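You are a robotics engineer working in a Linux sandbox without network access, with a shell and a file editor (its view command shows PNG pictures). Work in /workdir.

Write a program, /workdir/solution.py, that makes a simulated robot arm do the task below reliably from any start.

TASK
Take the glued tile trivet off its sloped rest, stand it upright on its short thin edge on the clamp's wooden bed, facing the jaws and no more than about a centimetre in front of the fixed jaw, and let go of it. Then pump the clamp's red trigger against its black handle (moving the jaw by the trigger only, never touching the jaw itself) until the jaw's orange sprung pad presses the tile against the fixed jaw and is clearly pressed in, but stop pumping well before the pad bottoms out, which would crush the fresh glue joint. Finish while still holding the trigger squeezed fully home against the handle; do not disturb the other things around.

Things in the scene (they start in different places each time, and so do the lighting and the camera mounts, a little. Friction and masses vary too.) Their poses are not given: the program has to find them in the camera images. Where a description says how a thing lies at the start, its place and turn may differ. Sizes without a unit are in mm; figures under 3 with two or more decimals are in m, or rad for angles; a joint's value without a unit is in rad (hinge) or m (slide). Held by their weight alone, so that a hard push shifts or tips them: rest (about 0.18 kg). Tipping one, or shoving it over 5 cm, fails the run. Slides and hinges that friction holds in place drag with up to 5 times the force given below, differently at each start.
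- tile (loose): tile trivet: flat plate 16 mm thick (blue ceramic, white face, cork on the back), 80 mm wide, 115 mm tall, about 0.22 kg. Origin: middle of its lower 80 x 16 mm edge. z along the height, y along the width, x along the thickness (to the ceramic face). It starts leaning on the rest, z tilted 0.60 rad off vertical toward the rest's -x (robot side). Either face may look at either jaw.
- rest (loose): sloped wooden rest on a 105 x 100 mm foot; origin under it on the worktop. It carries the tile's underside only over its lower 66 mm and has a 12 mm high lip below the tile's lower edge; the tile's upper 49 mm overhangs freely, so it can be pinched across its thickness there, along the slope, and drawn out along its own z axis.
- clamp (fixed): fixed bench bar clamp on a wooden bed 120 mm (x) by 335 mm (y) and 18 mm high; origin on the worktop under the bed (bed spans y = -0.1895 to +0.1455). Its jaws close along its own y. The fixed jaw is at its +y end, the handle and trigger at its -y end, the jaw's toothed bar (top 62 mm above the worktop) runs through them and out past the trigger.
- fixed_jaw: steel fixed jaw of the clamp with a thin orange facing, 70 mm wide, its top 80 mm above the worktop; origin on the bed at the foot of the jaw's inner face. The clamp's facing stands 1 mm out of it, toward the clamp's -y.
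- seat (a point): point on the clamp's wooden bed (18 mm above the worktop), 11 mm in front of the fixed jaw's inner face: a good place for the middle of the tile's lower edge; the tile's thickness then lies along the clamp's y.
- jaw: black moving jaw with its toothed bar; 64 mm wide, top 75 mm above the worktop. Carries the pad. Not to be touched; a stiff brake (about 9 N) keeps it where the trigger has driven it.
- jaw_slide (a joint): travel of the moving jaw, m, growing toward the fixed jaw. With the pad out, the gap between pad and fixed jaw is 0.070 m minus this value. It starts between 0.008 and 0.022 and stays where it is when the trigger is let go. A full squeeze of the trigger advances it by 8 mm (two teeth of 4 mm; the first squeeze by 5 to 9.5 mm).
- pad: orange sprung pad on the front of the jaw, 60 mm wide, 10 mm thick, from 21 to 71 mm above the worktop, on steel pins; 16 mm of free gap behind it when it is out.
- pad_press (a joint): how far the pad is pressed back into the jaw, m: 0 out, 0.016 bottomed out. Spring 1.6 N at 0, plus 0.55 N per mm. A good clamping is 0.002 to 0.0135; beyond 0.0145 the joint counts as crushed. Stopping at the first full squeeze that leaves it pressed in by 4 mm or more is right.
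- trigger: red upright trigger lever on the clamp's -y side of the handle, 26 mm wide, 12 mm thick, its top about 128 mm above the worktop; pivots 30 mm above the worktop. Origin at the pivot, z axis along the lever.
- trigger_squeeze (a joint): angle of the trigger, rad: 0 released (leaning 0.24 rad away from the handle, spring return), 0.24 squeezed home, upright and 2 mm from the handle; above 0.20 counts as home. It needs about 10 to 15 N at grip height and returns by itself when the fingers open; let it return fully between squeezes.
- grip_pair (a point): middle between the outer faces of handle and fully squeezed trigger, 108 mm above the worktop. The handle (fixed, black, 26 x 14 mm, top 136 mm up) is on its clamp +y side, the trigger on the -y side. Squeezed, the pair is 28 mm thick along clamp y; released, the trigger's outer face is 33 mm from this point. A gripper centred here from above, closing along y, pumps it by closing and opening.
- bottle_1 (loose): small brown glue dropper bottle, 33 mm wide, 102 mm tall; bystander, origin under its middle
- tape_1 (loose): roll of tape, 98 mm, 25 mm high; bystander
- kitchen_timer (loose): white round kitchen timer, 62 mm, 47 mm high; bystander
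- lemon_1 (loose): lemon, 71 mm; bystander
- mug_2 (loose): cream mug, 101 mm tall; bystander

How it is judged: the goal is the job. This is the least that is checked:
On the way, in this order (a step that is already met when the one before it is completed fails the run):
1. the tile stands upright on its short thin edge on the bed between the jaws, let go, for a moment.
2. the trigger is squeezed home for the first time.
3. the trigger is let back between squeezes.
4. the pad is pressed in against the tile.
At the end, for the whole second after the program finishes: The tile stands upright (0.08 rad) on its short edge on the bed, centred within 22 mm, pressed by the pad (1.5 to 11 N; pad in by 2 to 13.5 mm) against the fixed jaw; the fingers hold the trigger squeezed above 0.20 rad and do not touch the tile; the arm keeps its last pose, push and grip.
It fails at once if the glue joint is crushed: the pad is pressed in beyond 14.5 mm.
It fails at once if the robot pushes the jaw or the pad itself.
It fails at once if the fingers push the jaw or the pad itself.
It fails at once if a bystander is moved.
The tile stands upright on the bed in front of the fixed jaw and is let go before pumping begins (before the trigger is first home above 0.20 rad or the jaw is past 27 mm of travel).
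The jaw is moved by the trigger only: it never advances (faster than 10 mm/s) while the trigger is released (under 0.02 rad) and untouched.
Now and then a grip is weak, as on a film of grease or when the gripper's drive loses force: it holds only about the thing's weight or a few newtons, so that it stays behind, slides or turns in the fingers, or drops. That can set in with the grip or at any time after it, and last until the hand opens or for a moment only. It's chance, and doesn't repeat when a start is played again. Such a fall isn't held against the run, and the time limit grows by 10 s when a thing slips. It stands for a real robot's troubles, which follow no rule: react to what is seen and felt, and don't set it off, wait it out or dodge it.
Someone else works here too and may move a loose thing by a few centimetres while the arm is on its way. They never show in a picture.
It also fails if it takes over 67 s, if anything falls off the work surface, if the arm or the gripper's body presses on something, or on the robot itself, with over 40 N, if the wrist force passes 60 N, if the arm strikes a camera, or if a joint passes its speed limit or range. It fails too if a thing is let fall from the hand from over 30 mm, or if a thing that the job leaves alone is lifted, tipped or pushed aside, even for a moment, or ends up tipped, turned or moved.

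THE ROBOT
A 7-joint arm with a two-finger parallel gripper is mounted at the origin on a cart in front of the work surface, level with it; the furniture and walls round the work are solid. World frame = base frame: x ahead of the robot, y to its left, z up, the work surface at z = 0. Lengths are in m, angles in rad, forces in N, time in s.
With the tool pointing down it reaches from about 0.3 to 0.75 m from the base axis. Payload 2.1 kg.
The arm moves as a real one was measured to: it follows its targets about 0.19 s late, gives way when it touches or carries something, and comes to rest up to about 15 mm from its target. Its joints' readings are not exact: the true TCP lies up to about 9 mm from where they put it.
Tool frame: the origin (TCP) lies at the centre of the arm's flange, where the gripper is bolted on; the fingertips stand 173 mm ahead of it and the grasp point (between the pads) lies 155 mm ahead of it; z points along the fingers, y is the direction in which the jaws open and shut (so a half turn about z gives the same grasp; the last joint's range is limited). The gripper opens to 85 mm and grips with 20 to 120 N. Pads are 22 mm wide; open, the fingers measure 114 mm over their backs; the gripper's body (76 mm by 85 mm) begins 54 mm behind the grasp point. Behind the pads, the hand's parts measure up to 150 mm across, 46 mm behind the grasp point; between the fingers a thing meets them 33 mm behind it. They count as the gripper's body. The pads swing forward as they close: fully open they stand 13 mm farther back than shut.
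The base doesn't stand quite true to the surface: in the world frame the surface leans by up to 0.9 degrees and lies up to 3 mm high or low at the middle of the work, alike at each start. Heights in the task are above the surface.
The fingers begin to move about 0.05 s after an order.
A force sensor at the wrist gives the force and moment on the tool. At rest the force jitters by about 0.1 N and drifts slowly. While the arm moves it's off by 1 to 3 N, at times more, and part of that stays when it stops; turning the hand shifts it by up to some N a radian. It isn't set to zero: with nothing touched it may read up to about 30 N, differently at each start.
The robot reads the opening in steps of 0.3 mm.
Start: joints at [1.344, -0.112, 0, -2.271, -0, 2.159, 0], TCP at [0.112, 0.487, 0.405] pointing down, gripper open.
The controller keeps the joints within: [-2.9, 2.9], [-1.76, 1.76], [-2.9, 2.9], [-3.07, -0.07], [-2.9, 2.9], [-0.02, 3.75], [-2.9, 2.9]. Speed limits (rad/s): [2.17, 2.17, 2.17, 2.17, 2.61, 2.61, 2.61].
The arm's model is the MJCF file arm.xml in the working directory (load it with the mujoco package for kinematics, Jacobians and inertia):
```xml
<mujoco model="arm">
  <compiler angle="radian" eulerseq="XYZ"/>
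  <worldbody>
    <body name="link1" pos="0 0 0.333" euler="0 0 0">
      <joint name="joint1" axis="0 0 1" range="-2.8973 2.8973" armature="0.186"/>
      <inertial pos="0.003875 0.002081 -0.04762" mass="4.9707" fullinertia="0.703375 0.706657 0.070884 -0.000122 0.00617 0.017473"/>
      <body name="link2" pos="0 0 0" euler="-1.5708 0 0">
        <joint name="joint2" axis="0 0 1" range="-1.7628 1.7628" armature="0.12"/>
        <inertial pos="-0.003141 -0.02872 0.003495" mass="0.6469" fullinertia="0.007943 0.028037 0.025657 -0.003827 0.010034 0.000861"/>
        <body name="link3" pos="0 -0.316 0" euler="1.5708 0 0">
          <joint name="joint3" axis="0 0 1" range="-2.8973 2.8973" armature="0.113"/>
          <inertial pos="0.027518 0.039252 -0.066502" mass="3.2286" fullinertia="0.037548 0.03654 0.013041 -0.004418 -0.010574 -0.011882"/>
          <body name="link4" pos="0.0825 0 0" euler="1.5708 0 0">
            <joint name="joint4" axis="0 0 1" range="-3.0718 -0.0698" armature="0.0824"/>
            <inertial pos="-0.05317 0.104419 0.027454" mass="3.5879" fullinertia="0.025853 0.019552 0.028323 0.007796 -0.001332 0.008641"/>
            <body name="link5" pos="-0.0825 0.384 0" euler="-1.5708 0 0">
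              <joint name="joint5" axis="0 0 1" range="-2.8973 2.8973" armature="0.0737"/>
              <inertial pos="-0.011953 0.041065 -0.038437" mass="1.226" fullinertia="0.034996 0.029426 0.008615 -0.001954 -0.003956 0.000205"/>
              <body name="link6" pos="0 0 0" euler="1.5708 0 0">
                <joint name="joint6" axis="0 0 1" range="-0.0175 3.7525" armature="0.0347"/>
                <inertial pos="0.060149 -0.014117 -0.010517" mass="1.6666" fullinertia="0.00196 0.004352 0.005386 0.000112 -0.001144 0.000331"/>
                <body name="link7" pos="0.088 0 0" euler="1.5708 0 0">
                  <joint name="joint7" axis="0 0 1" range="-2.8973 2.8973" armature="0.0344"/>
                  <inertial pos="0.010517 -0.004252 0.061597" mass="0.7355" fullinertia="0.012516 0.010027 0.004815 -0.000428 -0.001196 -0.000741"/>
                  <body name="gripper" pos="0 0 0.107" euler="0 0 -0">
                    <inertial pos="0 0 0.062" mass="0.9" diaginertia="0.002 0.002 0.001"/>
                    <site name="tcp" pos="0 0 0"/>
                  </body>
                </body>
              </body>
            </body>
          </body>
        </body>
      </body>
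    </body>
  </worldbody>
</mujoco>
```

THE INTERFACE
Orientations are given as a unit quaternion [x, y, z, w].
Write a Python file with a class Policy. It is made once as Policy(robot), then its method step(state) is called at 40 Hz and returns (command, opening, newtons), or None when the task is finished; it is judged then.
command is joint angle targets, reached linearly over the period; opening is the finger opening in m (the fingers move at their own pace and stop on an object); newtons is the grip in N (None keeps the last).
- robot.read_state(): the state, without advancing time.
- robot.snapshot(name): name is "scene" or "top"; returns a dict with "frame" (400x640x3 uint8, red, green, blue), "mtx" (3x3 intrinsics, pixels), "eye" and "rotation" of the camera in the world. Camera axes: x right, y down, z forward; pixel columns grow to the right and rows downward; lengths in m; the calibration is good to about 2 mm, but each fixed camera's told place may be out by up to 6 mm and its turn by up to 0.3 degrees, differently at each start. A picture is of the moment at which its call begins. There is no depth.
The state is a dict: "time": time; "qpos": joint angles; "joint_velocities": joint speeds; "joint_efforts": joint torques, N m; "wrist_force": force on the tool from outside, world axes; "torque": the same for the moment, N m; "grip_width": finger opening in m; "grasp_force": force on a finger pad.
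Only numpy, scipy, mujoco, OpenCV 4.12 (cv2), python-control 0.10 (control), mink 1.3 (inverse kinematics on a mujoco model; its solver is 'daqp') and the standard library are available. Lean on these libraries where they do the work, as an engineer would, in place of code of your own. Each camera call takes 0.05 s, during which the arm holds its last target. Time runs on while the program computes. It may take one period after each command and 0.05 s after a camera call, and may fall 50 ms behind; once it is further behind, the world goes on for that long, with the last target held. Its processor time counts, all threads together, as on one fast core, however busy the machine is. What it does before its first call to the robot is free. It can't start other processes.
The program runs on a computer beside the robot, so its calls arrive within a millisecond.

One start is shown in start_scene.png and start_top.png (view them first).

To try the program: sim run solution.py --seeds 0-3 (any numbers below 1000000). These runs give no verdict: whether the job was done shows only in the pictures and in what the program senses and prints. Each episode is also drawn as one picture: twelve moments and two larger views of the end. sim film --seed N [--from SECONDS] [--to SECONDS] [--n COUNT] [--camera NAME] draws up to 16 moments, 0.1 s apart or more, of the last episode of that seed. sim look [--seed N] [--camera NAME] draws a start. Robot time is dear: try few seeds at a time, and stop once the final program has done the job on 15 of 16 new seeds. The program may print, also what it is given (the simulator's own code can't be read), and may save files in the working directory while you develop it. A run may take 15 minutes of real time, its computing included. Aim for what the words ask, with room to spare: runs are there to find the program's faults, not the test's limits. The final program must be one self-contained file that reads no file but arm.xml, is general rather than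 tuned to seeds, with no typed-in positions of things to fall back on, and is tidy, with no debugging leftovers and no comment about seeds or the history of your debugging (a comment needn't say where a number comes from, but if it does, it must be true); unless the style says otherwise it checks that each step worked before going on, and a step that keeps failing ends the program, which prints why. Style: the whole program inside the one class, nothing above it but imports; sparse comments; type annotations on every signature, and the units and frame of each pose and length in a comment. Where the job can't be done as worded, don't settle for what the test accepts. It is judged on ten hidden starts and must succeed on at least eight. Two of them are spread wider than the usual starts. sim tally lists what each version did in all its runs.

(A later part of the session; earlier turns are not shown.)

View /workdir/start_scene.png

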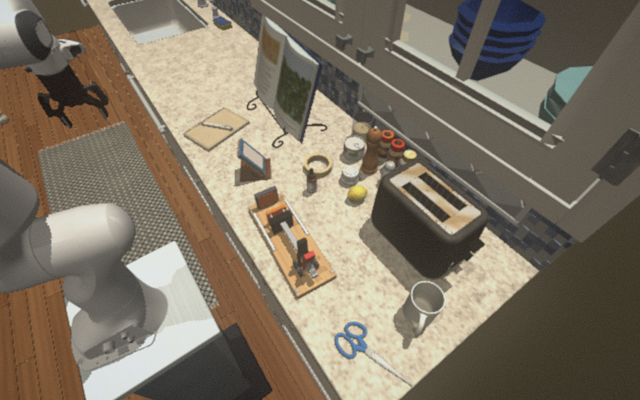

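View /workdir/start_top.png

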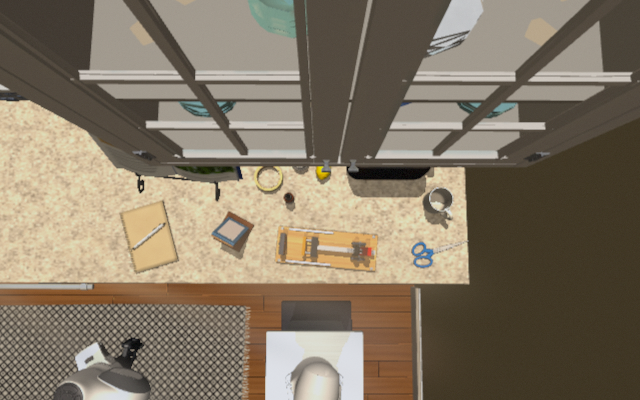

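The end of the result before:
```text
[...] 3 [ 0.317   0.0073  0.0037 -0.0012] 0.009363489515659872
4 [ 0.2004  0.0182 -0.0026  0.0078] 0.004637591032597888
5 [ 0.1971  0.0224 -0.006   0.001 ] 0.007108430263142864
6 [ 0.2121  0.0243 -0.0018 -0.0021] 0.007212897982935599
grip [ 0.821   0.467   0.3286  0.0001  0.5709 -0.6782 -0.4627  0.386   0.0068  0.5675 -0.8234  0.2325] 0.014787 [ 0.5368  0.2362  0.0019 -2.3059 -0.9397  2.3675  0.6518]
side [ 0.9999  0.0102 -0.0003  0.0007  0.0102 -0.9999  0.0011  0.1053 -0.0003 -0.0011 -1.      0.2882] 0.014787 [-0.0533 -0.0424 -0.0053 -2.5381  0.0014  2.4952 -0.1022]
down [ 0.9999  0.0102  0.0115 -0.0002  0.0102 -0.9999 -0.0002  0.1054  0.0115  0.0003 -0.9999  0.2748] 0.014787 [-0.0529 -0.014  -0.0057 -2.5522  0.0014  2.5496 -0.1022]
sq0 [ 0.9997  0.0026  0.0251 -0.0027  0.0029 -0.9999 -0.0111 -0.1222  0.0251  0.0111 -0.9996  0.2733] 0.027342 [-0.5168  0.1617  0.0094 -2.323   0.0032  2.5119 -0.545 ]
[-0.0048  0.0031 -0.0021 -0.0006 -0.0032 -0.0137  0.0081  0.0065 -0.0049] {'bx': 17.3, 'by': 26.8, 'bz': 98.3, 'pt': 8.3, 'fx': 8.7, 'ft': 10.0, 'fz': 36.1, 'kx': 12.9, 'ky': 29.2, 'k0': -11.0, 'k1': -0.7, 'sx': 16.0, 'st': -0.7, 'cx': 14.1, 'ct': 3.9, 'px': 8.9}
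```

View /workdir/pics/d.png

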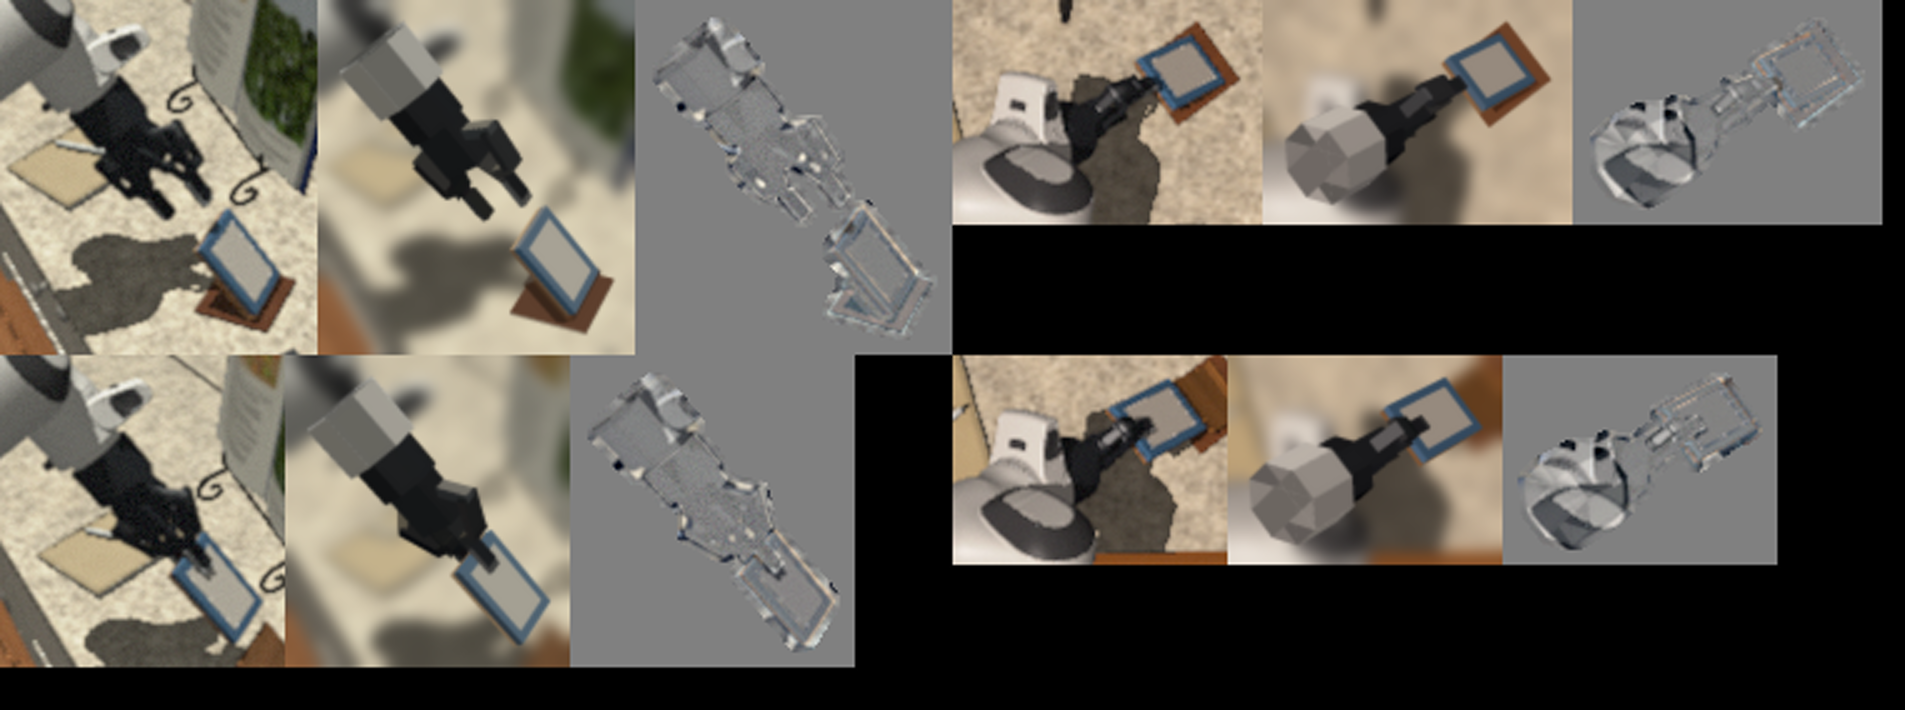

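```bash
cd /workdir; cat > solution.py <<'E'
from __future__ import annotations

import itertools
from collections.abc import Callable, Generator, Sequence
from dataclasses import dataclass
from typing import Any

import cv2
import mink
import mujoco
import numpy as np
from numpy.typing import ArrayLike
from scipy.spatial.transform import Rotation


class Policy:
    """Stands the tile in the bar clamp and pumps the trigger until the pad is pressed in.

    Things are located by drawing box models into the pictures and fitting them.
    Units are m, rad, N and s, and poses are 4x4 matrices in the world frame, unless a
    comment says otherwise. A hand pose has the tool's axes and its origin at the grasp point.
    """

    class Setback(Exception):
        """A step did not work."""

    @dataclass
    class View:
        image: np.ndarray
        eye: np.ndarray  # m, world
        matrix: np.ndarray  # world direction to homogeneous pixel
        light: np.ndarray  # the worktop's colour

    @dataclass
    class Box:
        pose: np.ndarray  # m, world
        span: np.ndarray  # m, low and high bound along each axis of pose
        material: str

    PERIOD = 0.025  # s
    LAG = 0.2  # s
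    JOINT_FRICTION = np.array([0.005, 0.007, 0.005, 0.006, 0.014, 0.016, 0.018])  # rad
    GRASP_POINT = 0.155  # m, tool z

    TILE_HEIGHT = 0.115  # m, tile z
    TILE_THICKNESS = 0.016  # m, tile x
    PINCH_HEIGHT = 0.098  # m, tile z of the grasp point
    PINCH_OPENING = 0.056  # m, tool y

    BED_TOP = 0.018  # m, clamp z
    FIXED_FACE = 0.1155  # m, clamp y
    GRIP_PAIR = (0.0, -0.121, 0.113)  # m, clamp frame: where the middle of the pads goes
    CONTACT_SLIDE = 0.054  # m of jaw travel at which the pad starts to go in
    STROKE = 0.008  # m of jaw travel
    TOOTH = 0.004  # m of jaw travel
    ENOUGH_PRESS = 0.004  # m of pad travel
    MOST_PRESS = 0.013  # m of pad travel
    HOME_OPENING = 0.028  # m, tool y
    FULL_OPENING = 0.085  # m, tool y

    SUPERSAMPLE = 4
    CORNERS = np.array(list(itertools.product((0, 1), repeat=3)))
    FACES = np.array([[[0, 1, 3, 2], [4, 5, 7, 6]], [[0, 1, 5, 4], [2, 3, 7, 6]], [[0, 2, 6, 4], [1, 3, 7, 5]]])
    # Colours relative to the worktop's. Pixels covered by "mask" are left out of a fit.
    PALETTE = {
        "wood": (1.1, 0.88, 0.6), "steel": (0.38, 0.42, 0.5), "facing": (0.65, 0.35, 0.2),
        "orange": (1.2, 0.65, 0.25), "black": (0.17, 0.19, 0.22), "bar": (0.9, 0.98, 1.15),
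        "rail": (1.1, 1.2, 1.35), "red": (0.8, 0.1, 0.12), "blue": (0.3, 0.48, 0.72),
        "cork": (0.7, 0.55, 0.4), "white": (0.8, 0.84, 0.92), "brown": (0.42, 0.27, 0.2),
        "hand": (0.1, 0.11, 0.13), "mask": (0.5, 0.5, 0.5),
    }

    def __init__(self, robot: Any) -> None:
        cv2.setNumThreads(1)
        self.robot = robot
        model = mujoco.MjModel.from_xml_path("arm.xml")
        self.planned = mink.Configuration(model)
        self.measured = mink.Configuration(model)
        self.reach = mink.FrameTask("tcp", "site", position_cost=1.0, orientation_cost=0.5)
        self.elbow = mink.PostureTask(model, cost=np.array([0, 0, 0.01, 0, 0, 0, 0]))
        self.limits = [mink.ConfigurationLimit(model, min_distance_from_limits=0.06),
                       mink.VelocityLimit(model, {f"joint{i}": 1.5 for i in range(1, 8)})]
        self.swivel = 0.0  # rad, wanted angle of joint 3
        self.expected = np.zeros(7)  # rad, planned joints after the arm's lag
        self.trim = np.zeros(7)  # rad
        self.heading = np.zeros(7)
        self.trimming = True
        self.holding = False
        self.opening = self.FULL_OPENING
        self.newtons = 70.0
        self.hand_shift = np.zeros(3)  # m, world: the hand as seen minus as read from the joints
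        self.eye_shift = {"scene": np.zeros(3), "top": np.zeros(3)}  # m, world
        self.light: dict[str, np.ndarray] = {}
        self.clamp = np.eye(4)  # m, world
        self.slide = 0.0  # m of jaw travel
        self.state: dict[str, Any] = {}
        self.script = self.run()

    def step(self, state: dict[str, Any]) -> tuple[np.ndarray, float, float] | None:
        if not self.state:
            self.planned.update(state["qpos"])
            self.expected = self.planned.q
        elapsed = state["time"] - self.state.get("time", state["time"])
        self.state = state
        self.measured.update(state["qpos"])
        before = self.planned.q
        self.expected += (before - self.expected) * (1 - np.exp(-elapsed / self.LAG))
        if self.trimming:
            self.trim = np.clip(self.trim + 0.07 * (self.expected - state["qpos"]), -0.06, 0.06)
        try:
            next(self.script)
        except StopIteration:
            return None
        except self.Setback as reason:
            print(f"Giving up: {reason}.")
            return None
        self.heading = np.clip(self.heading + (self.planned.q - before) / 0.003, -1, 1)
        return self.planned.q + self.trim + self.JOINT_FRICTION * self.heading, self.opening, self.newtons

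    # The job

    def run(self) -> Generator[None, None, None]:
        self.find_clamp()
        for tries_left in (3, 2, 1, 0):
            try:
                grasp = yield from self.pick()
                yield from self.place(grasp)
                break
            except self.Setback as reason:
                if not tries_left:
                    raise
                print(f"Trying again: {reason}.")
                yield from self.withdraw()
        yield from self.pump()

    def pick(self) -> Generator[None, None, np.ndarray]:
        """Draws the tile off its rest; returns the hand's pose in the tile's frame."""
        tile = self.find_tile(self.look("scene", "top"))
        grasp = self.pose((0, 0, self.PINCH_HEIGHT), (0, 0, np.pi / 2)) @ self.downward(self.FIXED_FACE, 0.0)
        standoff = self.pose((0, 0, 0.06))  # m, tile frame
        self.opening = self.PINCH_OPENING
        for _ in range(4):
            yield from self.move(tile @ standoff @ grasp)
            yield from self.settle()
            views = self.look("scene", "top")
            earlier, tile = tile, self.find_tile(views)
            self.calibrate_hand(views, self.tile_model(tile))
            if np.linalg.norm((tile @ grasp - earlier @ grasp)[:3, 3]) < 0.006:
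                break
        else:
            raise self.Setback("the tile does not stay put")
        yield from self.move(tile @ standoff @ grasp)
        yield from self.move(tile @ self.pose((0.001, 0, 0)) @ grasp, speed=0.07, max_force=10)
        yield from self.settle()
        self.trimming = False
        yield from self.ramp_fingers(0.004, 0.06)
        yield from self.wait(0.2)
        if abs(self.state["grip_width"] - self.TILE_THICKNESS) > 0.004:
            raise self.Setback("the fingers missed the tile")
        self.holding = self.trimming = True
        yield from self.move(tile @ self.pose((0.008, 0, 0.075)) @ grasp, speed=0.09)
        return grasp

    def place(self, grasp: np.ndarray) -> Generator[None, None, None]:
        """Stands the tile before the fixed jaw; grasp is the hand's pose in the tile's frame."""
        yield from self.wait(0.3)
        grasp = self.find_grasp(grasp)
        over = self.stance(0.012, 0.085) @ grasp
        yield from self.move(self.pose((0, 0, max(0.0, over[2, 3] - self.goal()[2, 3] - 0.015))) @ self.goal())
        yield from self.move(over)
        grasp = yield from self.align(grasp, 0.012, 0.085)
        yield from self.move(self.stance(0.012, 0.012) @ grasp, speed=0.08, max_force=10)
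        grasp = yield from self.align(grasp, 0.012, 0.012)

        along, up = self.clamp[:3, 1], self.clamp[:3, 2]
        if (yield from self.probe(along, 0.026)):
            self.hand_shift += along * (along @ (self.stance(0, 0) @ grasp - self.hand())[:3, 3])
        yield from self.move(self.stance(0.003, 0.010) @ grasp)
        grasp = yield from self.align(grasp, 0.003, 0.010)
        # The fingertips stay above the fixed jaw even if the tile slides up between them.
        yield from self.probe(-up, min(0.024, self.goal()[2, 3] - 0.102))
        yield from self.let_go()
        yield from self.wait(0.2)
        if not self.tile_is_seated():
            raise self.Setback("the tile is not standing before the fixed jaw")

    def align(self, grasp: np.ndarray, gap: float, height: float) -> Generator[None, None, np.ndarray]:
        """Brings the tile to a stance however it has shifted in the fingers; returns the grasp."""
        for _ in range(3):
            yield from self.settle()
            grasp = self.find_grasp(grasp)
            target = self.stance(gap, height) @ grasp
            distance, angle = self.separation(self.goal(), target)
            yield from self.move(target, speed=0.08)
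            if distance < 0.008 and angle < 0.06:
                break
        return grasp

    def let_go(self) -> Generator[None, None, None]:
        self.holding = self.trimming = False
        self.opening = self.state["grip_width"]
        yield from self.ramp_fingers(max(self.opening, 0.026), 0.02)
        yield from self.ramp_fingers(max(self.opening, 0.046), 0.08)
        self.trimming = True
        yield from self.move(self.goal() @ self.pose((0, 0, -0.06)), speed=0.09)

    def withdraw(self) -> Generator[None, None, None]:
        yield from self.let_go()
        yield from self.settle()

    def pump(self) -> Generator[None, None, None]:
        self.opening, self.newtons = self.FULL_OPENING, 45.0
        ready = self.pumping_pose(self.FULL_OPENING)
        yield from self.move(self.pose((0, 0, 0.065)) @ ready, swivel=-0.35)
        yield from self.settle()
        yield from self.move(ready, speed=0.07, max_force=15)
        yield from self.settle()
        self.trimming = False
        readings: list[float] = []  # m of jaw travel after each full squeeze
        for _ in range(14):
            yield from self.work_trigger(self.HOME_OPENING - 0.012)
            yield from self.wait(0.3)
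            self.slide = self.find_slide()
            yield
            home = self.state["grip_width"] < self.HOME_OPENING + 0.0015
            if self.state["grip_width"] < self.HOME_OPENING - 0.005:
                raise self.Setback("the fingers are off the trigger")
            if home:
                # Full squeezes end a whole number of teeth apart, so their readings can be pooled.
                readings.append(self.slide)
                lead = np.array(readings) - self.slide
                self.slide += float(np.median(lead - self.TOOTH * np.round(lead / self.TOOTH)))
            press = self.slide - self.CONTACT_SLIDE
            if home and press >= self.ENOUGH_PRESS:
                print(f"Clamped: the pad is pressed in by {press * 1000:.1f} mm.")
                return
            if home or press + self.STROKE + 0.0015 < self.MOST_PRESS:
                yield from self.work_trigger(self.FULL_OPENING)
            else:
                # Another whole stroke could crush the joint: ease off by less than a tooth.
                yield from self.work_trigger(self.state["grip_width"] + 0.006)
            yield from self.wait(0.3)
        raise self.Setback("pumping does not press the pad in")

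    def work_trigger(self, opening: float) -> Generator[None, None, None]:
        self.opening = self.state["grip_width"]
        for _ in self.ramp_fingers(opening, 0.085):
            self.aim(self.pumping_pose(max(self.opening, self.HOME_OPENING)))
            yield

    def pumping_pose(self, opening: float) -> np.ndarray:
        """Hand pose that keeps the pads at grip height and centred on trigger and handle."""
        back = min(0.008, (opening - self.HOME_OPENING) / 2)  # m, clamp -y
        swing = self.linkage(0.0)[1] - self.linkage(opening)[1]  # m, tool z
        centre = self.clamp @ self.pose(self.GRIP_PAIR) @ self.pose((0, -back, 0))
        return centre @ self.downward(self.GRIP_PAIR[1], 0.2) @ self.pose((0, 0, swing))

    def downward(self, along: float, least_lean: float) -> np.ndarray:
        """Hand's turn in the clamp frame for work at clamp y = along.

        Far out, the wrist leans toward the robot to stay clear of the wall cupboards.
        """
        ahead = self.apply(self.clamp, (0, along, 0))[0]  # m, world x
        lean = np.clip((ahead - 0.47) / 0.3, least_lean, 0.3)
        return self.pose(turn=(0, -lean, 0)) @ self.pose(turn=(np.pi, 0, 0))

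    def stance(self, gap: float, height: float) -> np.ndarray:
        """Pose of the upright tile, gap before the fixed jaw and height above the bed."""
        along = self.FIXED_FACE - self.TILE_THICKNESS / 2 - gap  # m, clamp y
        return self.clamp @ self.pose((0, along, self.BED_TOP + height), (0, 0, -np.pi / 2))

    # Motion

    def hand_of(self, joints: mink.Configuration) -> np.ndarray:
        flange = joints.get_transform_frame_to_world("tcp", "site").as_matrix()
        return self.pose(self.hand_shift) @ flange @ self.pose((0, 0, self.GRASP_POINT))

    def hand(self) -> np.ndarray:
        return self.hand_of(self.measured)

    def goal(self) -> np.ndarray:
        return self.hand_of(self.planned)

    def aim(self, hand: np.ndarray) -> None:
        if self.holding and self.state["grip_width"] < self.TILE_THICKNESS / 2:
            raise self.Setback("the tile slipped out of the fingers")
        flange = self.pose(-self.hand_shift) @ hand @ self.pose((0, 0, -self.GRASP_POINT))
        self.reach.set_target(mink.SE3.from_matrix(flange))
        self.elbow.set_target(np.full(7, self.swivel))
        for _ in range(2):
            speeds = mink.solve_ik(self.planned, [self.reach, self.elbow], self.PERIOD / 2, "daqp",
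                                   damping=1e-6, limits=self.limits)
            self.planned.integrate_inplace(speeds, self.PERIOD / 2)

    def move(self, target: np.ndarray, speed: float = 0.2, max_force: float = 25.0,
             swivel: float | None = None) -> Generator[None, None, None]:
        """Moves the hand along a straight line at a mean speed in m/s."""
        start, force = self.goal(), self.state["wrist_force"]
        distance, angle = self.separation(start, target)
        duration = max(distance / speed, angle / 0.7, 2.5 * np.sqrt(distance), 0.1)
        turn = Rotation.from_matrix(target[:3, :3] @ start[:3, :3].T).as_rotvec()
        swivels = (self.swivel, self.swivel if swivel is None else swivel)
        for phase in np.linspace(0, 1, int(duration / self.PERIOD) + 1)[1:]:
            share = phase * phase * (3 - 2 * phase)
            hand = self.pose(turn=share * turn) @ start
            hand[:3, 3] = start[:3, 3] + share * (target - start)[:3, 3]
            self.swivel = np.interp(share, (0, 1), swivels)
            self.aim(hand)
            yield
            if np.linalg.norm(self.state["wrist_force"] - force) > max_force:
                raise self.Setback("the hand ran into something")

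    def probe(self, direction: np.ndarray, travel: float) -> Generator[None, None, bool]:
        """Creeps along a world direction until something pushes back; says whether it did."""
        forces = []
        for _ in range(10):
            yield
            forces.append(self.state["wrist_force"] @ direction)
        free, start = np.median(forces), self.goal()
        for distance in np.arange(0, travel, 0.014 * self.PERIOD):
            self.aim(self.pose(distance * direction) @ start)
            yield
            forces.append(self.state["wrist_force"] @ direction)
            if free - max(forces[-3:]) > 2.5:
                return True
        return False

    def settle(self) -> Generator[None, None, None]:
        yield from self.wait(0.3)
        for _ in self.wait(0.7):
            distance, angle = self.separation(self.hand(), self.goal())
            if distance < 0.001 and angle < 0.01:
                return
            yield

    def ramp_fingers(self, opening: float, speed: float) -> Generator[None, None, None]:
        count = int(abs(opening - self.opening) / (speed * self.PERIOD)) + 2
        for self.opening in np.linspace(self.opening, opening, count)[1:]:
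            yield

    def wait(self, duration: float) -> Generator[None, None, None]:
        for _ in range(round(duration / self.PERIOD)):
            yield

    # Finding things

    def look(self, *names: str) -> list[Policy.View]:
        views = []
        for name in names:
            shot = self.robot.snapshot(name)
            matrix = np.asarray(shot["mtx"]) @ Rotation.from_quat(shot["rotation"]).as_matrix().T
            view = self.View(shot["frame"].astype(np.float32), shot["eye"] + self.eye_shift[name], matrix, np.ones(3))
            if name not in self.light:
                worktop = np.mgrid[0.38:0.6:0.01, -0.4:0.45:0.01, 0:1].reshape(3, -1).T  # m, world
                self.light[name] = np.median(self.sample(view, view.image, worktop[None])[0], axis=0)
            view.light = self.light[name]
            views.append(view)
        return views

    def find_clamp(self) -> None:
        """Finds the clamp and its jaw, and shifts both cameras so that they agree on it."""
        scene, top = self.look("scene", "top")
        red = top.image[..., 0].copy()
        warm = np.maximum(red - top.image[..., 2], 0)
        triggers = self.blobs(top, red > 2.5 * top.image[..., 1:].max(axis=2) + 15, 12, 0.11)
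        if not triggers:
            raise self.Setback("the clamp's trigger is not in sight")
        guesses = [(x - 0.148 * np.sin(yaw), y + 0.148 * np.cos(yaw), yaw)  # m, m, rad, world
                   for x, y, _ in triggers for yaw in np.arange(-np.pi, np.pi, 0.02)]
        poses = np.array([self.on_worktop(guess) for guess in guesses])

        def mean(image: np.ndarray, points: ArrayLike) -> np.ndarray:
            return self.sample(top, image, self.apply(poses, np.divide(points, 1000))).mean(axis=1)

        # mm, clamp frame
        bed = [(x, y, 18) for x in (-43, 43) for y in range(-170, 140, 20)]
        fixed_jaw = [(x, 123, 80) for x in range(-30, 31, 6)]
        bar = [(0, y, 62) for y in range(-90, 10, 10)]
        contrast = np.minimum(mean(red, bed) - mean(red, fixed_jaw), 2 * (mean(warm, bed) - mean(warm, bar)))
        best = contrast.argmax()
        if contrast[best] < 40:
            raise self.Setback("the clamp is not in sight")
        slide = np.argmin([mean(red, [(x, y + travel, 75) for x in (-25, 0, 25) for y in (2, 9, 17)])[best]
                           for travel in range(30)]) / 1000

        def model(values: np.ndarray) -> list[Policy.Box]:
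            return self.clamp_model(self.on_worktop(values[:3]), values[3])

        steps = (0.001, 0.001, 0.007, 0.001)
        above = self.fit([top], model, (*guesses[best], slide), steps)
        aside = self.fit([scene], model, above, steps, (3, 2, 2, 1, 1, 0.5, 0.5))
        half = (aside - above)[:2] / 2  # m, world
        self.eye_shift["top"][:2], self.eye_shift["scene"][:2] = half, -half
        self.clamp = self.on_worktop((*(above[:2] + half), above[2]))
        self.slide = above[3]

    def find_tile(self, views: list[Policy.View]) -> np.ndarray:
        top = views[-1]
        guesses = [(x + 0.012 * np.cos(yaw), y + 0.012 * np.sin(yaw), yaw)  # m, m, rad, world
                   for x, y, _ in self.blobs(top, self.blueness(top) > 0.3, 30, 0.085)
                   for yaw in np.arange(-np.pi, np.pi, 0.08)]
        if not guesses:
            raise self.Setback("the tile is not in sight")
        likeness = self.tile_likeness(views, np.array([self.on_rest(guess) for guess in guesses]), 2)
        hand = self.hand_model(self.hand(), "mask")
        found = self.fit(views, lambda values: self.rest_model(values) + hand,
                         guesses[likeness.argmax()], (0.001, 0.001, 0.02))
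        tile = self.on_rest(found)
        if self.tile_likeness(views, tile[None], 1)[0] < 0.3:
            raise self.Setback("the tile is not on its rest")
        return tile

    def calibrate_hand(self, views: list[Policy.View], others: list[Policy.Box]) -> None:
        hand = self.hand_model(self.hand())
        self.hand_shift += self.fit(views, lambda shift: self.shifted(hand, shift) + others, (0, 0, 0), (0.001,) * 3)

    def find_grasp(self, grasp: np.ndarray) -> np.ndarray:
        """Measures the hand's pose in the held tile's frame, starting from the last one known."""
        views, hand = self.look("scene"), self.hand()
        fingers = self.hand_model(hand)
        jaws = self.boxes(self.clamp @ self.pose((0, self.slide, 0)), [(-32, 32, 0, 46, 18, 73, "mask")])

        def tile(slip: Sequence[float]) -> np.ndarray:  # m along tool x and z, rad about tool y
            return hand @ self.pose(turn=(0, slip[2], 0)) @ self.pose((slip[0], 0, slip[1])) @ np.linalg.inv(grasp)

        def model(values: np.ndarray) -> list[Policy.Box]:
            return self.shifted(fingers + self.tile_model(tile(values)), (values[3], 0, values[4])) + jaws

        slips = [(0, 0, 0), *itertools.product((-0.008, 0, 0.008), np.arange(-0.01, 0.035, 0.005),
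                                                np.arange(-0.9, 0.95, 0.1))]
        likeness = self.tile_likeness(views, np.array([tile(slip) for slip in slips]), 1)
        likeness[0] *= 1.3
        found = self.fit(views, model, (*slips[likeness.argmax()], 0, 0), (0.001, 0.001, 0.015, 0.001, 0.001),
                         (1.5, 1, 0.5, 0.5, 0.5))
        shift = np.array([found[3], 0, found[4]])  # m, world
        if self.tile_likeness(views, (self.pose(shift) @ tile(found))[None], 1)[0] < 0.15:
            raise self.Setback("the tile is not to be seen in the fingers")
        self.hand_shift += shift
        return np.linalg.inv(tile(found)) @ hand

    def tile_is_seated(self) -> bool:
        poses = [self.stance(gap, 0) @ self.pose((0, side, 0))
                 for gap in (0.0, 0.004, 0.008) for side in np.arange(-0.012, 0.013, 0.003)]
        return self.tile_likeness(self.look("scene"), np.array(poses), 1).max() > 0.15

    def find_slide(self) -> float:
        """Measures the jaw's travel from above."""
        top, = self.look("top")
        slides = self.slide + np.arange(-0.003, 0.013, 0.001)
        poses = np.array([self.clamp @ self.pose((0, slide, 0)) for slide in slides])
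        jaw_top = np.mgrid[-0.027:0.028:0.006, 0.001:0.018:0.002, 0.075:0.076].reshape(3, -1).T  # m, clamp frame
        darkest = self.sample(top, top.image, self.apply(poses, jaw_top))[..., 0].mean(axis=1).argmin()
        beyond = self.boxes(self.clamp, [(-50, 50, 96, 135, 18, 133, "mask")])

        def model(values: np.ndarray) -> list[Policy.Box]:
            return self.jaw_model(self.clamp, values[0], -15) + beyond

        return self.fit([top], model, [slides[darkest]], [0.001], (1, 0.5, 0.5, 0.5, 0.5))[0]

    def tile_likeness(self, views: list[Policy.View], poses: np.ndarray, slack: int) -> np.ndarray:
        """How much bluer the rim is than the face at each pose, allowing slack pixels of error."""
        # mm, tile frame
        rim = [(8, y, z) for y in (-35, 35) for z in range(5, 115, 15)] + [(8, y, 6) for y in range(-24, 25, 12)]
        rim += [(5, y, 112) for y in (-30, -22, 22, 30)]
        face = [(8, y, z) for y in (-18, 0, 18) for z in (25, 40, 55, 70)]
        points = self.apply(poses, np.divide(rim + face, 1000))
        weights = np.r_[np.full(len(rim), 1 / len(rim)), np.full(len(face), -1 / len(face))]
        nudges = list(itertools.product((-slack, 0, slack), repeat=2))
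        scores = []
        for view in views:
            blue = self.blueness(view)
            scores.append(np.max([self.sample(view, blue, points, nudge) @ weights for nudge in nudges], axis=0))
        return np.mean(scores, axis=0)

    @staticmethod
    def blueness(view: Policy.View) -> np.ndarray:
        red, blue = view.image[..., 0] / view.light[0], view.image[..., 2] / view.light[2]
        return np.clip(5 * (blue - red) / (blue + red + 0.1) - 0.6, 0, 1)

    @staticmethod
    def blobs(view: Policy.View, mask: np.ndarray, least_pixels: int, height: float) -> list[np.ndarray]:
        """World points, at the given height and within reach, of the patches in a mask."""
        _, _, stats, centres = cv2.connectedComponentsWithStats(mask.astype(np.uint8))
        rays = [np.linalg.solve(view.matrix, (*centre, 1))
                for centre in centres[1:][stats[1:, cv2.CC_STAT_AREA] >= least_pixels]]
        points = [view.eye + ray * (height - view.eye[2]) / ray[2] for ray in rays]
        return [point for point in points if 0.25 < np.hypot(*point[:2]) < 0.8]

    # Box models. Rows are (x low, x high, y low, y high, z low, z high, material), mm, own frame.

    def clamp_model(self, clamp: np.ndarray, slide: float) -> list[Policy.Box]:
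        trigger = clamp @ self.pose((0, -0.129, 0.03), (0.24, 0, 0))
        return self.jaw_model(clamp, slide, -191) + self.boxes(clamp, [
            (-60, 60, -189.5, 145.5, 0, 17, "brown"), (-60, 60, -189.5, 145.5, 17, 18, "wood"),
            (-35, 35, 115.5, 131.2, 18, 80, "steel"), (-31, 31, 114.5, 115.5, 21, 77, "facing"),
            (-13, 13, -121, -107, 18, 136, "black"), (-16, 16, -121, -107, 18, 72, "black"),
            (20, 29, -148, -103, 18, 42, "steel"), (-29, -20, -148, -103, 18, 42, "steel"),
            (50, 56, -38, 111, 18, 21, "rail"), (-56, -50, -38, 111, 18, 21, "rail"),
        ]) + self.boxes(trigger, [
            (-13, 13, -6, 6, 42, 98, "red"), (-14, -10, -6, 6, 0, 42, "red"), (10, 14, -6, 6, 0, 42, "red")])

    def jaw_model(self, clamp: np.ndarray, slide: float, bar_end: float) -> list[Policy.Box]:
        """The moving jaw, with its bar drawn back to y = bar_end mm."""
        pad = 36 - 1000 * max(0.0, slide - self.CONTACT_SLIDE)
        return self.boxes(clamp @ self.pose((0, slide, 0)), [
            (-32, 32, -0.7, 19.5, 19, 75, "black"), (-30, 30, pad, pad + 10, 21, 71, "orange"),
            (-8, 8, bar_end, 0, 48, 62, "bar"), (17, 23, 19, pad, 62, 67, "bar"), (-23, -17, 19, pad, 62, 67, "bar")])

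    def tile_model(self, tile: np.ndarray) -> list[Policy.Box]:
        return self.boxes(tile, [
            (-2, 8, -40, 40, 0, 115, "blue"), (-8, -2, -40, 40, 0, 115, "cork"), (8, 8.4, -29, 29, 12, 103, "white")])

    def rest_model(self, place: Sequence[float]) -> list[Policy.Box]:
        tile = self.on_rest(place)
        foot = self.boxes(self.on_worktop(place), [(-52.5, 52.5, -50, 50, 0, 4, "brown")])
        slope = self.boxes(tile, [(-25, -8, -45, 45, -6, 66, "brown"), (-8, 4, -45, 45, -6, 0, "brown")])
        return self.tile_model(tile) + foot + slope

    def hand_model(self, hand: np.ndarray, material: str = "hand") -> list[Policy.Box]:
        flange = hand @ self.pose((0, 0, -self.GRASP_POINT))
        angle, knuckle = self.linkage(self.state["grip_width"])
        y, z = 500 * self.state["grip_width"], 1000 * knuckle  # mm, tool frame
        boxes = self.boxes(flange, [(-18, 18, -30, 30, 40, 92, material), (-50, 50, -50, 50, -120, 0, "mask")])
        for turn in np.arange(4) * np.pi / 4:
            boxes += self.boxes(flange @ self.pose(turn=(0, 0, turn)), [(-14.5, 14.5, -35, 35, 0, 42, material)])
        inner_link = self.pose((0, 0.0132, 0.0717), (-angle, 0, 0))  # m, tool frame, as are the next three
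        driver = self.pose((0, 0.0306, 0.0657), (0.7 - angle, 0, 0))
        hinge = self.apply(driver, (0, 0.0315, -0.0038))
        outer_link = self.pose(hinge, (-np.arctan2(y + 25.5 - 1000 * hinge[1], z - 6.5 - 1000 * hinge[2]), 0, 0))
        for side in (flange, flange @ self.pose(turn=(0, 0, np.pi))):
            boxes += self.boxes(side, [(-10, 10, y, y + 8, z + 7, z + 44, material),
                                       (-8, 8, y + 6, y + 11, z, z + 32, material),
                                       (-13, 13, y + 3, y + 29, z - 11, z, material)])
            boxes += self.boxes(side @ inner_link, [(-16, 16, -2, 2, 0, 62, material)])
            boxes += self.boxes(side @ driver, [(-8, 8, 0, 36, -9, 3, material)])
            boxes += self.boxes(side @ outer_link, [(-14, 14, -5, 4, 0, 48, material)])
        return boxes

    @staticmethod
    def linkage(opening: float) -> tuple[float, float]:
        """Splay of a finger's inner link, and the tool z of its far end."""
        angle = np.arcsin((opening / 2 - 0.0057) / 0.0575)
        return angle, 0.0717 + 0.0575 * np.cos(angle)

    def boxes(self, pose: np.ndarray, rows: Sequence[tuple]) -> list[Policy.Box]:
        return [self.Box(pose, np.reshape(row[:6], (3, 2)) / 1000, row[6]) for row in rows]

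    def shifted(self, boxes: list[Policy.Box], shift: ArrayLike) -> list[Policy.Box]:
        motion = self.pose(shift)
        return [self.Box(motion @ box.pose, box.span, box.material) for box in boxes]

    # Fitting models to pictures

    def fit(self, views: list[Policy.View], model: Callable[[np.ndarray], list[Policy.Box]], guess: ArrayLike,
            steps: ArrayLike, blurs: Sequence[float] = (2, 2, 1, 1, 0.5, 0.5)) -> np.ndarray:
        """Coarse-to-fine Gauss-Newton on the model's values, one round per blur (pixels)."""
        values = np.array(guess, float)
        for blur in blurs:
            step = np.multiply(steps, max(1, blur))
            boxes = model(values)
            mismatches = [self.mismatch(view, boxes, blur) for view in views]
            trials = [boxes] + [model(values + sign * delta) for delta in np.diag(step) for sign in (1, -1)]
            errors = np.array([np.concatenate([mismatch(trial) for mismatch in mismatches]) for trial in trials])
            slopes = (errors[1::2] - errors[2::2]) / 2
            change = np.linalg.solve(slopes @ slopes.T + 50 * np.eye(len(values)), slopes @ errors[0])
            values -= 1.3 * np.clip(change, -3, 3) * step
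        return values

    def mismatch(self, view: Policy.View, boxes: list[Policy.Box],
                 blur: float) -> Callable[[list[Policy.Box]], np.ndarray]:
        """Fixes colours, background and weights at these boxes; returns the pixel error of nearby ones."""
        outline = self.project(view, self.corners([box for box in boxes if box.material != "mask"])).reshape(-1, 2)
        frame = np.array(view.image.shape[1::-1])
        low = np.clip(outline.min(axis=0).astype(int) - 8, 0, frame - 8)
        high = np.clip(outline.max(axis=0).astype(int) + 9, low + 8, frame)
        image = view.image[low[1]:high[1], low[0]:high[0]]
        labels = self.render(view, boxes, low, high)

        faces = np.s_[1:1 + 3 * len(boxes)]
        colours = np.zeros((256, 4), np.uint8)
        colours[faces, 0] = np.repeat([255 * (box.material == "mask") for box in boxes], 3)
        colours[faces, 3] = 255
        masked, _, _, cover = cv2.split(self.paint(labels, colours, 0.6) / 255)
        used = (cv2.dilate(cover, np.ones((5, 5))) > 0.3) & (cv2.dilate(masked, np.ones((5, 5))) < 0.3)
        outside = (cover < 0.03).astype(np.float32) + 1e-5
        background = cv2.GaussianBlur(image * outside[..., None], (0, 0), 3)
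        background /= cv2.GaussianBlur(outside, (0, 0), 3)[..., None]

        def picture(drawn: np.ndarray, extra_blur: float) -> np.ndarray:
            painted = self.paint(drawn, colours, np.hypot(0.5, extra_blur))
            return painted[..., :3] + (1 - painted[..., 3:] / 255) * background

        nominal = [self.PALETTE[box.material] * view.light for box in boxes]
        colours[faces, :3] = np.repeat(np.clip(nominal, 0, 255), 3, axis=0)
        if blur < 1:
            coarse = labels[1::2, 1::2].ravel()
            for _ in range(2):
                excess = (image - picture(labels, 0)).repeat(2, axis=0).repeat(2, axis=1).reshape(-1, 3)
                sums = np.array([np.bincount(coarse, channel, 256) for channel in excess.T])
                means = (sums / (np.bincount(coarse, minlength=256) + 12)).T
                colours[faces, :3] = np.clip(np.rint(colours[faces, :3] + means[faces]), 0, 255)
        seen = cv2.GaussianBlur(image, (0, 0), blur)
        weights = 1 / np.hypot(1, np.linalg.norm((seen - picture(labels, blur))[used], axis=1, keepdims=True) / 40)
        return lambda trial: ((seen - picture(self.render(view, trial, low, high), blur))[used] * weights).ravel()

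    def render(self, view: Policy.View, boxes: list[Policy.Box], low: np.ndarray, high: np.ndarray) -> np.ndarray:
        """Supersampled face labels (1 + 3 * box + axis) of the pixel window from low to high."""
        scale = self.SUPERSAMPLE
        size = (high - low) * scale
        labels, nearness = np.zeros(size[::-1], np.uint8), np.zeros(size[::-1], np.float32)
        first = low - 0.5 + 0.5 / scale
        rays = np.linalg.solve(view.matrix, [[1 / scale, 0, first[0]], [0, 1 / scale, first[1]], [0, 0, 1]])
        corners = (self.project(view, self.corners(boxes)) - first) * scale
        starts = np.maximum(corners.min(axis=1).astype(int), 0)
        stops = np.minimum(corners.max(axis=1).astype(int) + 2, size)
        ramp = np.arange(size.max(), dtype=np.float32)
        for index in np.flatnonzero((stops > starts).all(axis=1)):
            box, start, stop = boxes[index], starts[index], stops[index]
            window = np.s_[start[1]:stop[1], start[0]:stop[0]]
            eye = (view.eye - box.pose[:3, 3]) @ box.pose[:3, :3]  # m, box frame
            vertices = np.rint((corners[index] - start) * 16).astype(np.int32)
            for axis in np.flatnonzero((eye < box.span[:, 0]) | (eye > box.span[:, 1])):
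                side = int(eye[axis] > box.span[axis, 1])
                a, b, c = (box.pose[:3, axis] @ rays / (box.span[axis, side] - eye[axis])).tolist()
                inverse_depth = a * ramp[window[1]] + (b * ramp[window[0], None] + c)
                face = np.zeros(inverse_depth.shape, np.uint8)
                cv2.fillConvexPoly(face, vertices[self.FACES[axis, side]], 1, shift=4)
                front = face.view(bool) & (inverse_depth > nearness[window])
                np.copyto(nearness[window], inverse_depth, where=front)
                labels[window][front] = 1 + 3 * index + axis
        return labels

    def paint(self, labels: np.ndarray, colours: np.ndarray, blur: float) -> np.ndarray:
        fine = cv2.LUT(cv2.merge([labels] * 4), colours[None])
        image = cv2.resize(fine, None, fx=1 / self.SUPERSAMPLE, fy=1 / self.SUPERSAMPLE, interpolation=cv2.INTER_AREA)
        return cv2.GaussianBlur(image.astype(np.float32), (0, 0), blur)

    # Geometry

    def sample(self, view: Policy.View, image: np.ndarray, points: np.ndarray, nudge: ArrayLike = 0) -> np.ndarray:
        """Image values at rows of world points, moved by nudge pixels."""
        return cv2.remap(image, (self.project(view, points) + nudge).astype(np.float32), None, cv2.INTER_LINEAR)

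    @staticmethod
    def project(view: Policy.View, points: np.ndarray) -> np.ndarray:
        pixels = (points - view.eye) @ view.matrix.T
        return pixels[..., :2] / pixels[..., 2:]

    def corners(self, boxes: list[Policy.Box]) -> np.ndarray:
        spans = np.array([box.span for box in boxes])
        return self.apply(np.array([box.pose for box in boxes]), spans[:, (0, 1, 2), self.CORNERS])

    def on_worktop(self, place: Sequence[float]) -> np.ndarray:
        """Pose of a thing standing at world x, y and yaw."""
        return self.pose((place[0], place[1], 0), (0, 0, place[2]))

    def on_rest(self, place: Sequence[float]) -> np.ndarray:
        """Pose of the tile leaning on a rest at world x, y and yaw."""
        return self.on_worktop(place) @ self.pose((0.03, 0, 0.019), (0, -0.6, 0))

    @staticmethod
    def pose(position: ArrayLike = (0, 0, 0), turn: ArrayLike = (0, 0, 0)) -> np.ndarray:
        matrix = np.eye(4)
        matrix[:3, :3] = cv2.Rodrigues(np.array(turn, float))[0]
        matrix[:3, 3] = position
        return matrix

    @staticmethod
    def apply(poses: np.ndarray, points: ArrayLike) -> np.ndarray:
        """Points carried into the world by one pose or by each of a stack of poses."""
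        origins = poses[:3, 3] if poses.ndim == 2 else poses[:, None, :3, 3]
        return np.asarray(points) @ np.swapaxes(poses[..., :3, :3], -1, -2) + origins

    @staticmethod
    def separation(first: np.ndarray, second: np.ndarray) -> tuple[float, float]:
        turn = Rotation.from_matrix(first[:3, :3].T @ second[:3, :3])
        return np.linalg.norm((second - first)[:3, 3]), turn.magnitude()
E
cat > wrap.txt <<'E'

import pickle as _p, time as _t
np.set_printoptions(precision=4,suppress=True,linewidth=170)
_B=Policy
class Policy(_B):
    def __init__(s,r):
        s.log=[];s.pics=[];s.ev=[];me=s
        class Rb:
            def snapshot(_,n):
                c=r.snapshot(n);me.pics.append(dict(name=n,c=c,st=me.state,ph=me.ph(),attrs={k:_p.loads(_p.dumps(getattr(me,k))) for k in('hand_shift','eye_shift','light','clamp','slide')}));return c
        super().__init__(Rb())
    def ph(s):
        import sys
        f=sys._getframe(1);o=[]
        while f and f.f_code.co_name!='step': o.append(f.f_code.co_name);f=f.f_back
        return '/'.join(o[::-1])
    def say(s,*a): s.ev.append('%.1f '%s.state['time']+' '.join(str(x) for x in a))
    def step(s,st):
        try: o=super().step(st)
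        except Exception:
            import traceback;print(traceback.format_exc());o=None
        g=s.script;n=[]
        while g is not None and hasattr(g,'gi_code'): n.append(g.gi_code.co_name[:5]);g=g.gi_yieldfrom
        T=s.hand();Td=s.goal()
        s.log.append(dict(st,T=T,Td=Td,Tc=Td,w=s.opening,ph='.'.join(n[1:3])))
        if o is None or st['time']>65+10*(len(s.ev)>0 and any('SETB' in e for e in s.ev)):
            tag='%.6f'%s.pics[0]['c']['eye'][0];print('TAG',tag);_p.dump((s.log,s.pics,s.ev),open(f'data/r_{tag}.pkl','wb'));return None
        return o
    def withdraw(s):
        s.say('SETBACK');return super().withdraw()
    def find_clamp(s):
        super().find_clamp();s.say('clamp',s.clamp[:2,3],round(s.clamp[1,0],3),'slide %.1f'%(s.slide*1e3))
    def find_tile(s,v):
        T=super().find_tile(v);s.say('tile',T[:3,3],T[:3,2],'like',s.lk);return T
    def tile_likeness(s,*a):
        o=super().tile_likeness(*a);s.lk=round(float(o.max()),2);return o
    def calibrate_hand(s,*a):
        super().calibrate_hand(*a);s.say('shift',s.hand_shift)
    def find_grasp(s,g):
        g=super().find_grasp(g);s.say('grasp',g[:3,3],g[:3,2],'shift',s.hand_shift,'like',s.lk);return g
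    def probe(s,d,t):
        a=s.hand();o=yield from super().probe(d,t);s.say('probe',o,'went %.1f'%((s.hand()-a)[:3,3]@d*1e3));return o
    def tile_is_seated(s):
        o=super().tile_is_seated();s.say('seated',o,s.lk);return o
    def find_slide(s):
        o=super().find_slide();s.say('slide %.1f w %.1f f %.0f'%(o*1e3,s.state['grip_width']*1e3,s.state['grasp_force']),(np.linalg.inv(s.clamp)@s.hand())[:3,3]);return o
E
cat > go.sh <<'E'
cat solution.py wrap.txt > dev.py; sim run dev.py --seeds $1 > /tmp/o.txt
python - $2 <<'P'
import re,os,pickle,sys
t=open('/tmp/o.txt').read()
for b in re.split(r'(?m)^(?=seed \d+:)',t):
    print('\n'.join(l for l in b.splitlines() if 'TAG' not in l and 'printed' not in l).replace('(forces smoothed over 0.04 s; joint_speed as a share of its limit)',''))
    m=re.search(r'seed (\d+):.*?TAG (\S+)',b,re.S)
    if m:
        f=f'data/r{m[1]}.pkl';os.rename(f'data/r_{m[2]}.pkl',f);ev=pickle.load(open(f,'rb'))[2]
        if len(sys.argv)>1 and not any('SETB' in e for e in ev):
            print('     ',ev[0],'|',' '.join(e.split()[2] for e in ev if e.split()[1]=='slide'),'|',[e.split(None,2)[2] for e in ev if e.split()[1] in('probe','seated')]);print('     ',[e for e in ev if 'grasp' in e][-1:],ev[-1])
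        else: print('\n'.join('      '+e for e in ev))
P
E
bash go.sh 0-2
```

```text

seed 0: ran (40.67 s, 1.87 s of it while the program computed)
  peaks : {'wrist_N': 7.08, 'joint_speed': 0.38}
    Clamped: the pad is pressed in by 10.5 mm.
      0.0 clamp [ 0.4797 -0.1452] -0.092 slide 9.0
      0.0 tile [0.5496 0.1697 0.019 ] [-0.4735  0.3076  0.8253] like 0.68
      4.2 tile [0.5495 0.1699 0.019 ] [-0.4752  0.305   0.8253] like 0.68
      4.2 shift [-0.0026  0.0027  0.0063]
      9.0 grasp [-0.      0.0053  0.0954] [ 0.      0.1102 -0.9939] shift [-0.0024  0.0027  0.0063] like 0.38
      12.2 grasp [-0.      0.0071  0.0935] [ 0.      0.1141 -0.9935] shift [0.0012 0.0027 0.0072] like 0.23
      14.5 grasp [-0.      0.009   0.0975] [ 0.      0.0821 -0.9966] shift [0.0003 0.0027 0.0071] like 0.25
      16.3 probe True went 9.5
      17.5 grasp [-0.      0.0076  0.0985] [ 0.      0.1001 -0.995 ] shift [0.0009 0.0049 0.0056] like 0.24
      19.1 probe True went 3.9
      20.7 seated True 0.34
      26.0 slide 17.0 w 27.3 f 44 [ 0.0004 -0.121   0.1095]
      28.2 slide 24.9 w 27.3 f 44 [-0.0023 -0.121   0.1125]
      30.4 slide 32.9 w 27.3 f 44 [-0.0024 -0.1211  0.1124]
      32.6 slide 40.5 w 27.3 f 44 [-0.0024 -0.121   0.1124]
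      34.8 slide 47.0 w 27.3 f 44 [-0.0024 -0.121   0.1124]
      37.0 slide 55.4 w 27.3 f 44 [-0.0024 -0.121   0.1124]
      39.2 slide 63.9 w 27.6 f 44 [-0.0024 -0.121   0.1125]
seed 1: ran (40.06 s, 1.76 s of it while the program computed)
  peaks : {'wrist_N': 7.63, 'joint_speed': 0.34}
    Clamped: the pad is pressed in by 8.9 mm.
      0.0 clamp [ 0.4612 -0.0635] 0.176 slide 10.0
      0.0 tile [0.5005 0.3026 0.019 ] [-0.3678  0.4284  0.8253] like 0.9
      3.5 tile [0.5004 0.3026 0.019 ] [-0.3698  0.4267  0.8253] like 0.9
      3.5 shift [-0.0079  0.0062  0.0006]
      8.4 grasp [-0.      0.0074  0.0991] [ 0.      0.0037 -1.    ] shift [-0.0076  0.0062  0.001 ] like 0.8
      11.7 grasp [-0.      0.0038  0.0946] [ 0.      0.0091 -1.    ] shift [-0.0048  0.0062  0.0011] like 0.66
      14.0 grasp [-0.      0.0053  0.1028] [ 0.      0.0586 -0.9983] shift [-0.0024  0.0062  0.0045] like 0.59
      15.6 probe True went 10.2
      16.8 grasp [-0.      0.0054  0.1012] [ 0.      0.055  -0.9985] shift [-0.0008  0.0095 -0.    ] like 0.62
      18.5 probe True went 6.6
      20.2 seated True 0.76
      25.5 slide 15.8 w 27.3 f 44 [ 0.0009 -0.1219  0.1093]
      27.7 slide 23.3 w 27.3 f 44 [-0.0005 -0.1219  0.1128]
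      29.9 slide 30.9 w 27.3 f 44 [-0.0005 -0.1219  0.1127]
      32.1 slide 38.9 w 27.3 f 44 [-0.0005 -0.1219  0.1127]
      34.3 slide 47.0 w 27.3 f 44 [-0.0005 -0.1218  0.1127]
      36.5 slide 54.7 w 27.3 f 44 [-0.0005 -0.1219  0.1127]
      38.7 slide 62.5 w 27.3 f 44 [-0.0005 -0.1219  0.1128]
seed 2: ran (38.42 s, 1.67 s of it while the program computed)
  peaks : {'wrist_N': 9.6, 'joint_speed': 0.3}
    Clamped: the pad is pressed in by 8.7 mm.
seed 0 drawn, picture: /workdir/pics/film_20_0.png
seed 1 drawn, picture: /workdir/pics/film_20_1.png
seed 2 drawn, picture: /workdir/pics/film_20_2.png
3 run
      0.0 clamp [ 0.4617 -0.0326] -0.162 slide 14.3
      0.0 tile [0.5499 0.2012 0.019 ] [-0.4751  0.3051  0.8253] like 0.82
      4.0 tile [0.5497 0.2013 0.019 ] [-0.4748  0.3056  0.8253] like 0.82
      4.0 shift [-0.0039  0.0058  0.0022]
      8.8 grasp [0.     0.0042 0.0957] [ 0.      0.0366 -0.9993] shift [-0.0033  0.0058  0.0016] like 0.6
      12.2 grasp [0.     0.0071 0.0937] [ 0.      0.041  -0.9992] shift [-0.0019  0.0058  0.0016] like 0.74
      14.4 grasp [0.     0.0067 0.0955] [ 0.      0.0571 -0.9984] shift [-0.002   0.0058  0.0016] like 0.62
      16.4 probe True went 12.8
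      17.7 grasp [0.     0.0065 0.0938] [ 0.      0.0589 -0.9983] shift [-0.0026  0.0047  0.0011] like 0.75
      19.1 probe True went 7.3
      20.7 seated True 0.7
      26.0 slide 22.8 w 27.3 f 47 [ 0.0009 -0.1211  0.1125]
      28.2 slide 30.6 w 27.3 f 45 [ 0.0009 -0.1211  0.1155]
      30.4 slide 37.9 w 27.3 f 45 [ 0.     -0.1211  0.1152]
      32.6 slide 46.3 w 27.3 f 45 [-0.0004 -0.121   0.1152]
      34.8 slide 55.0 w 27.3 f 45 [-0.0004 -0.1211  0.1152]
      37.0 slide 63.5 w 27.3 f 46 [-0.0004 -0.1211  0.1153]
```

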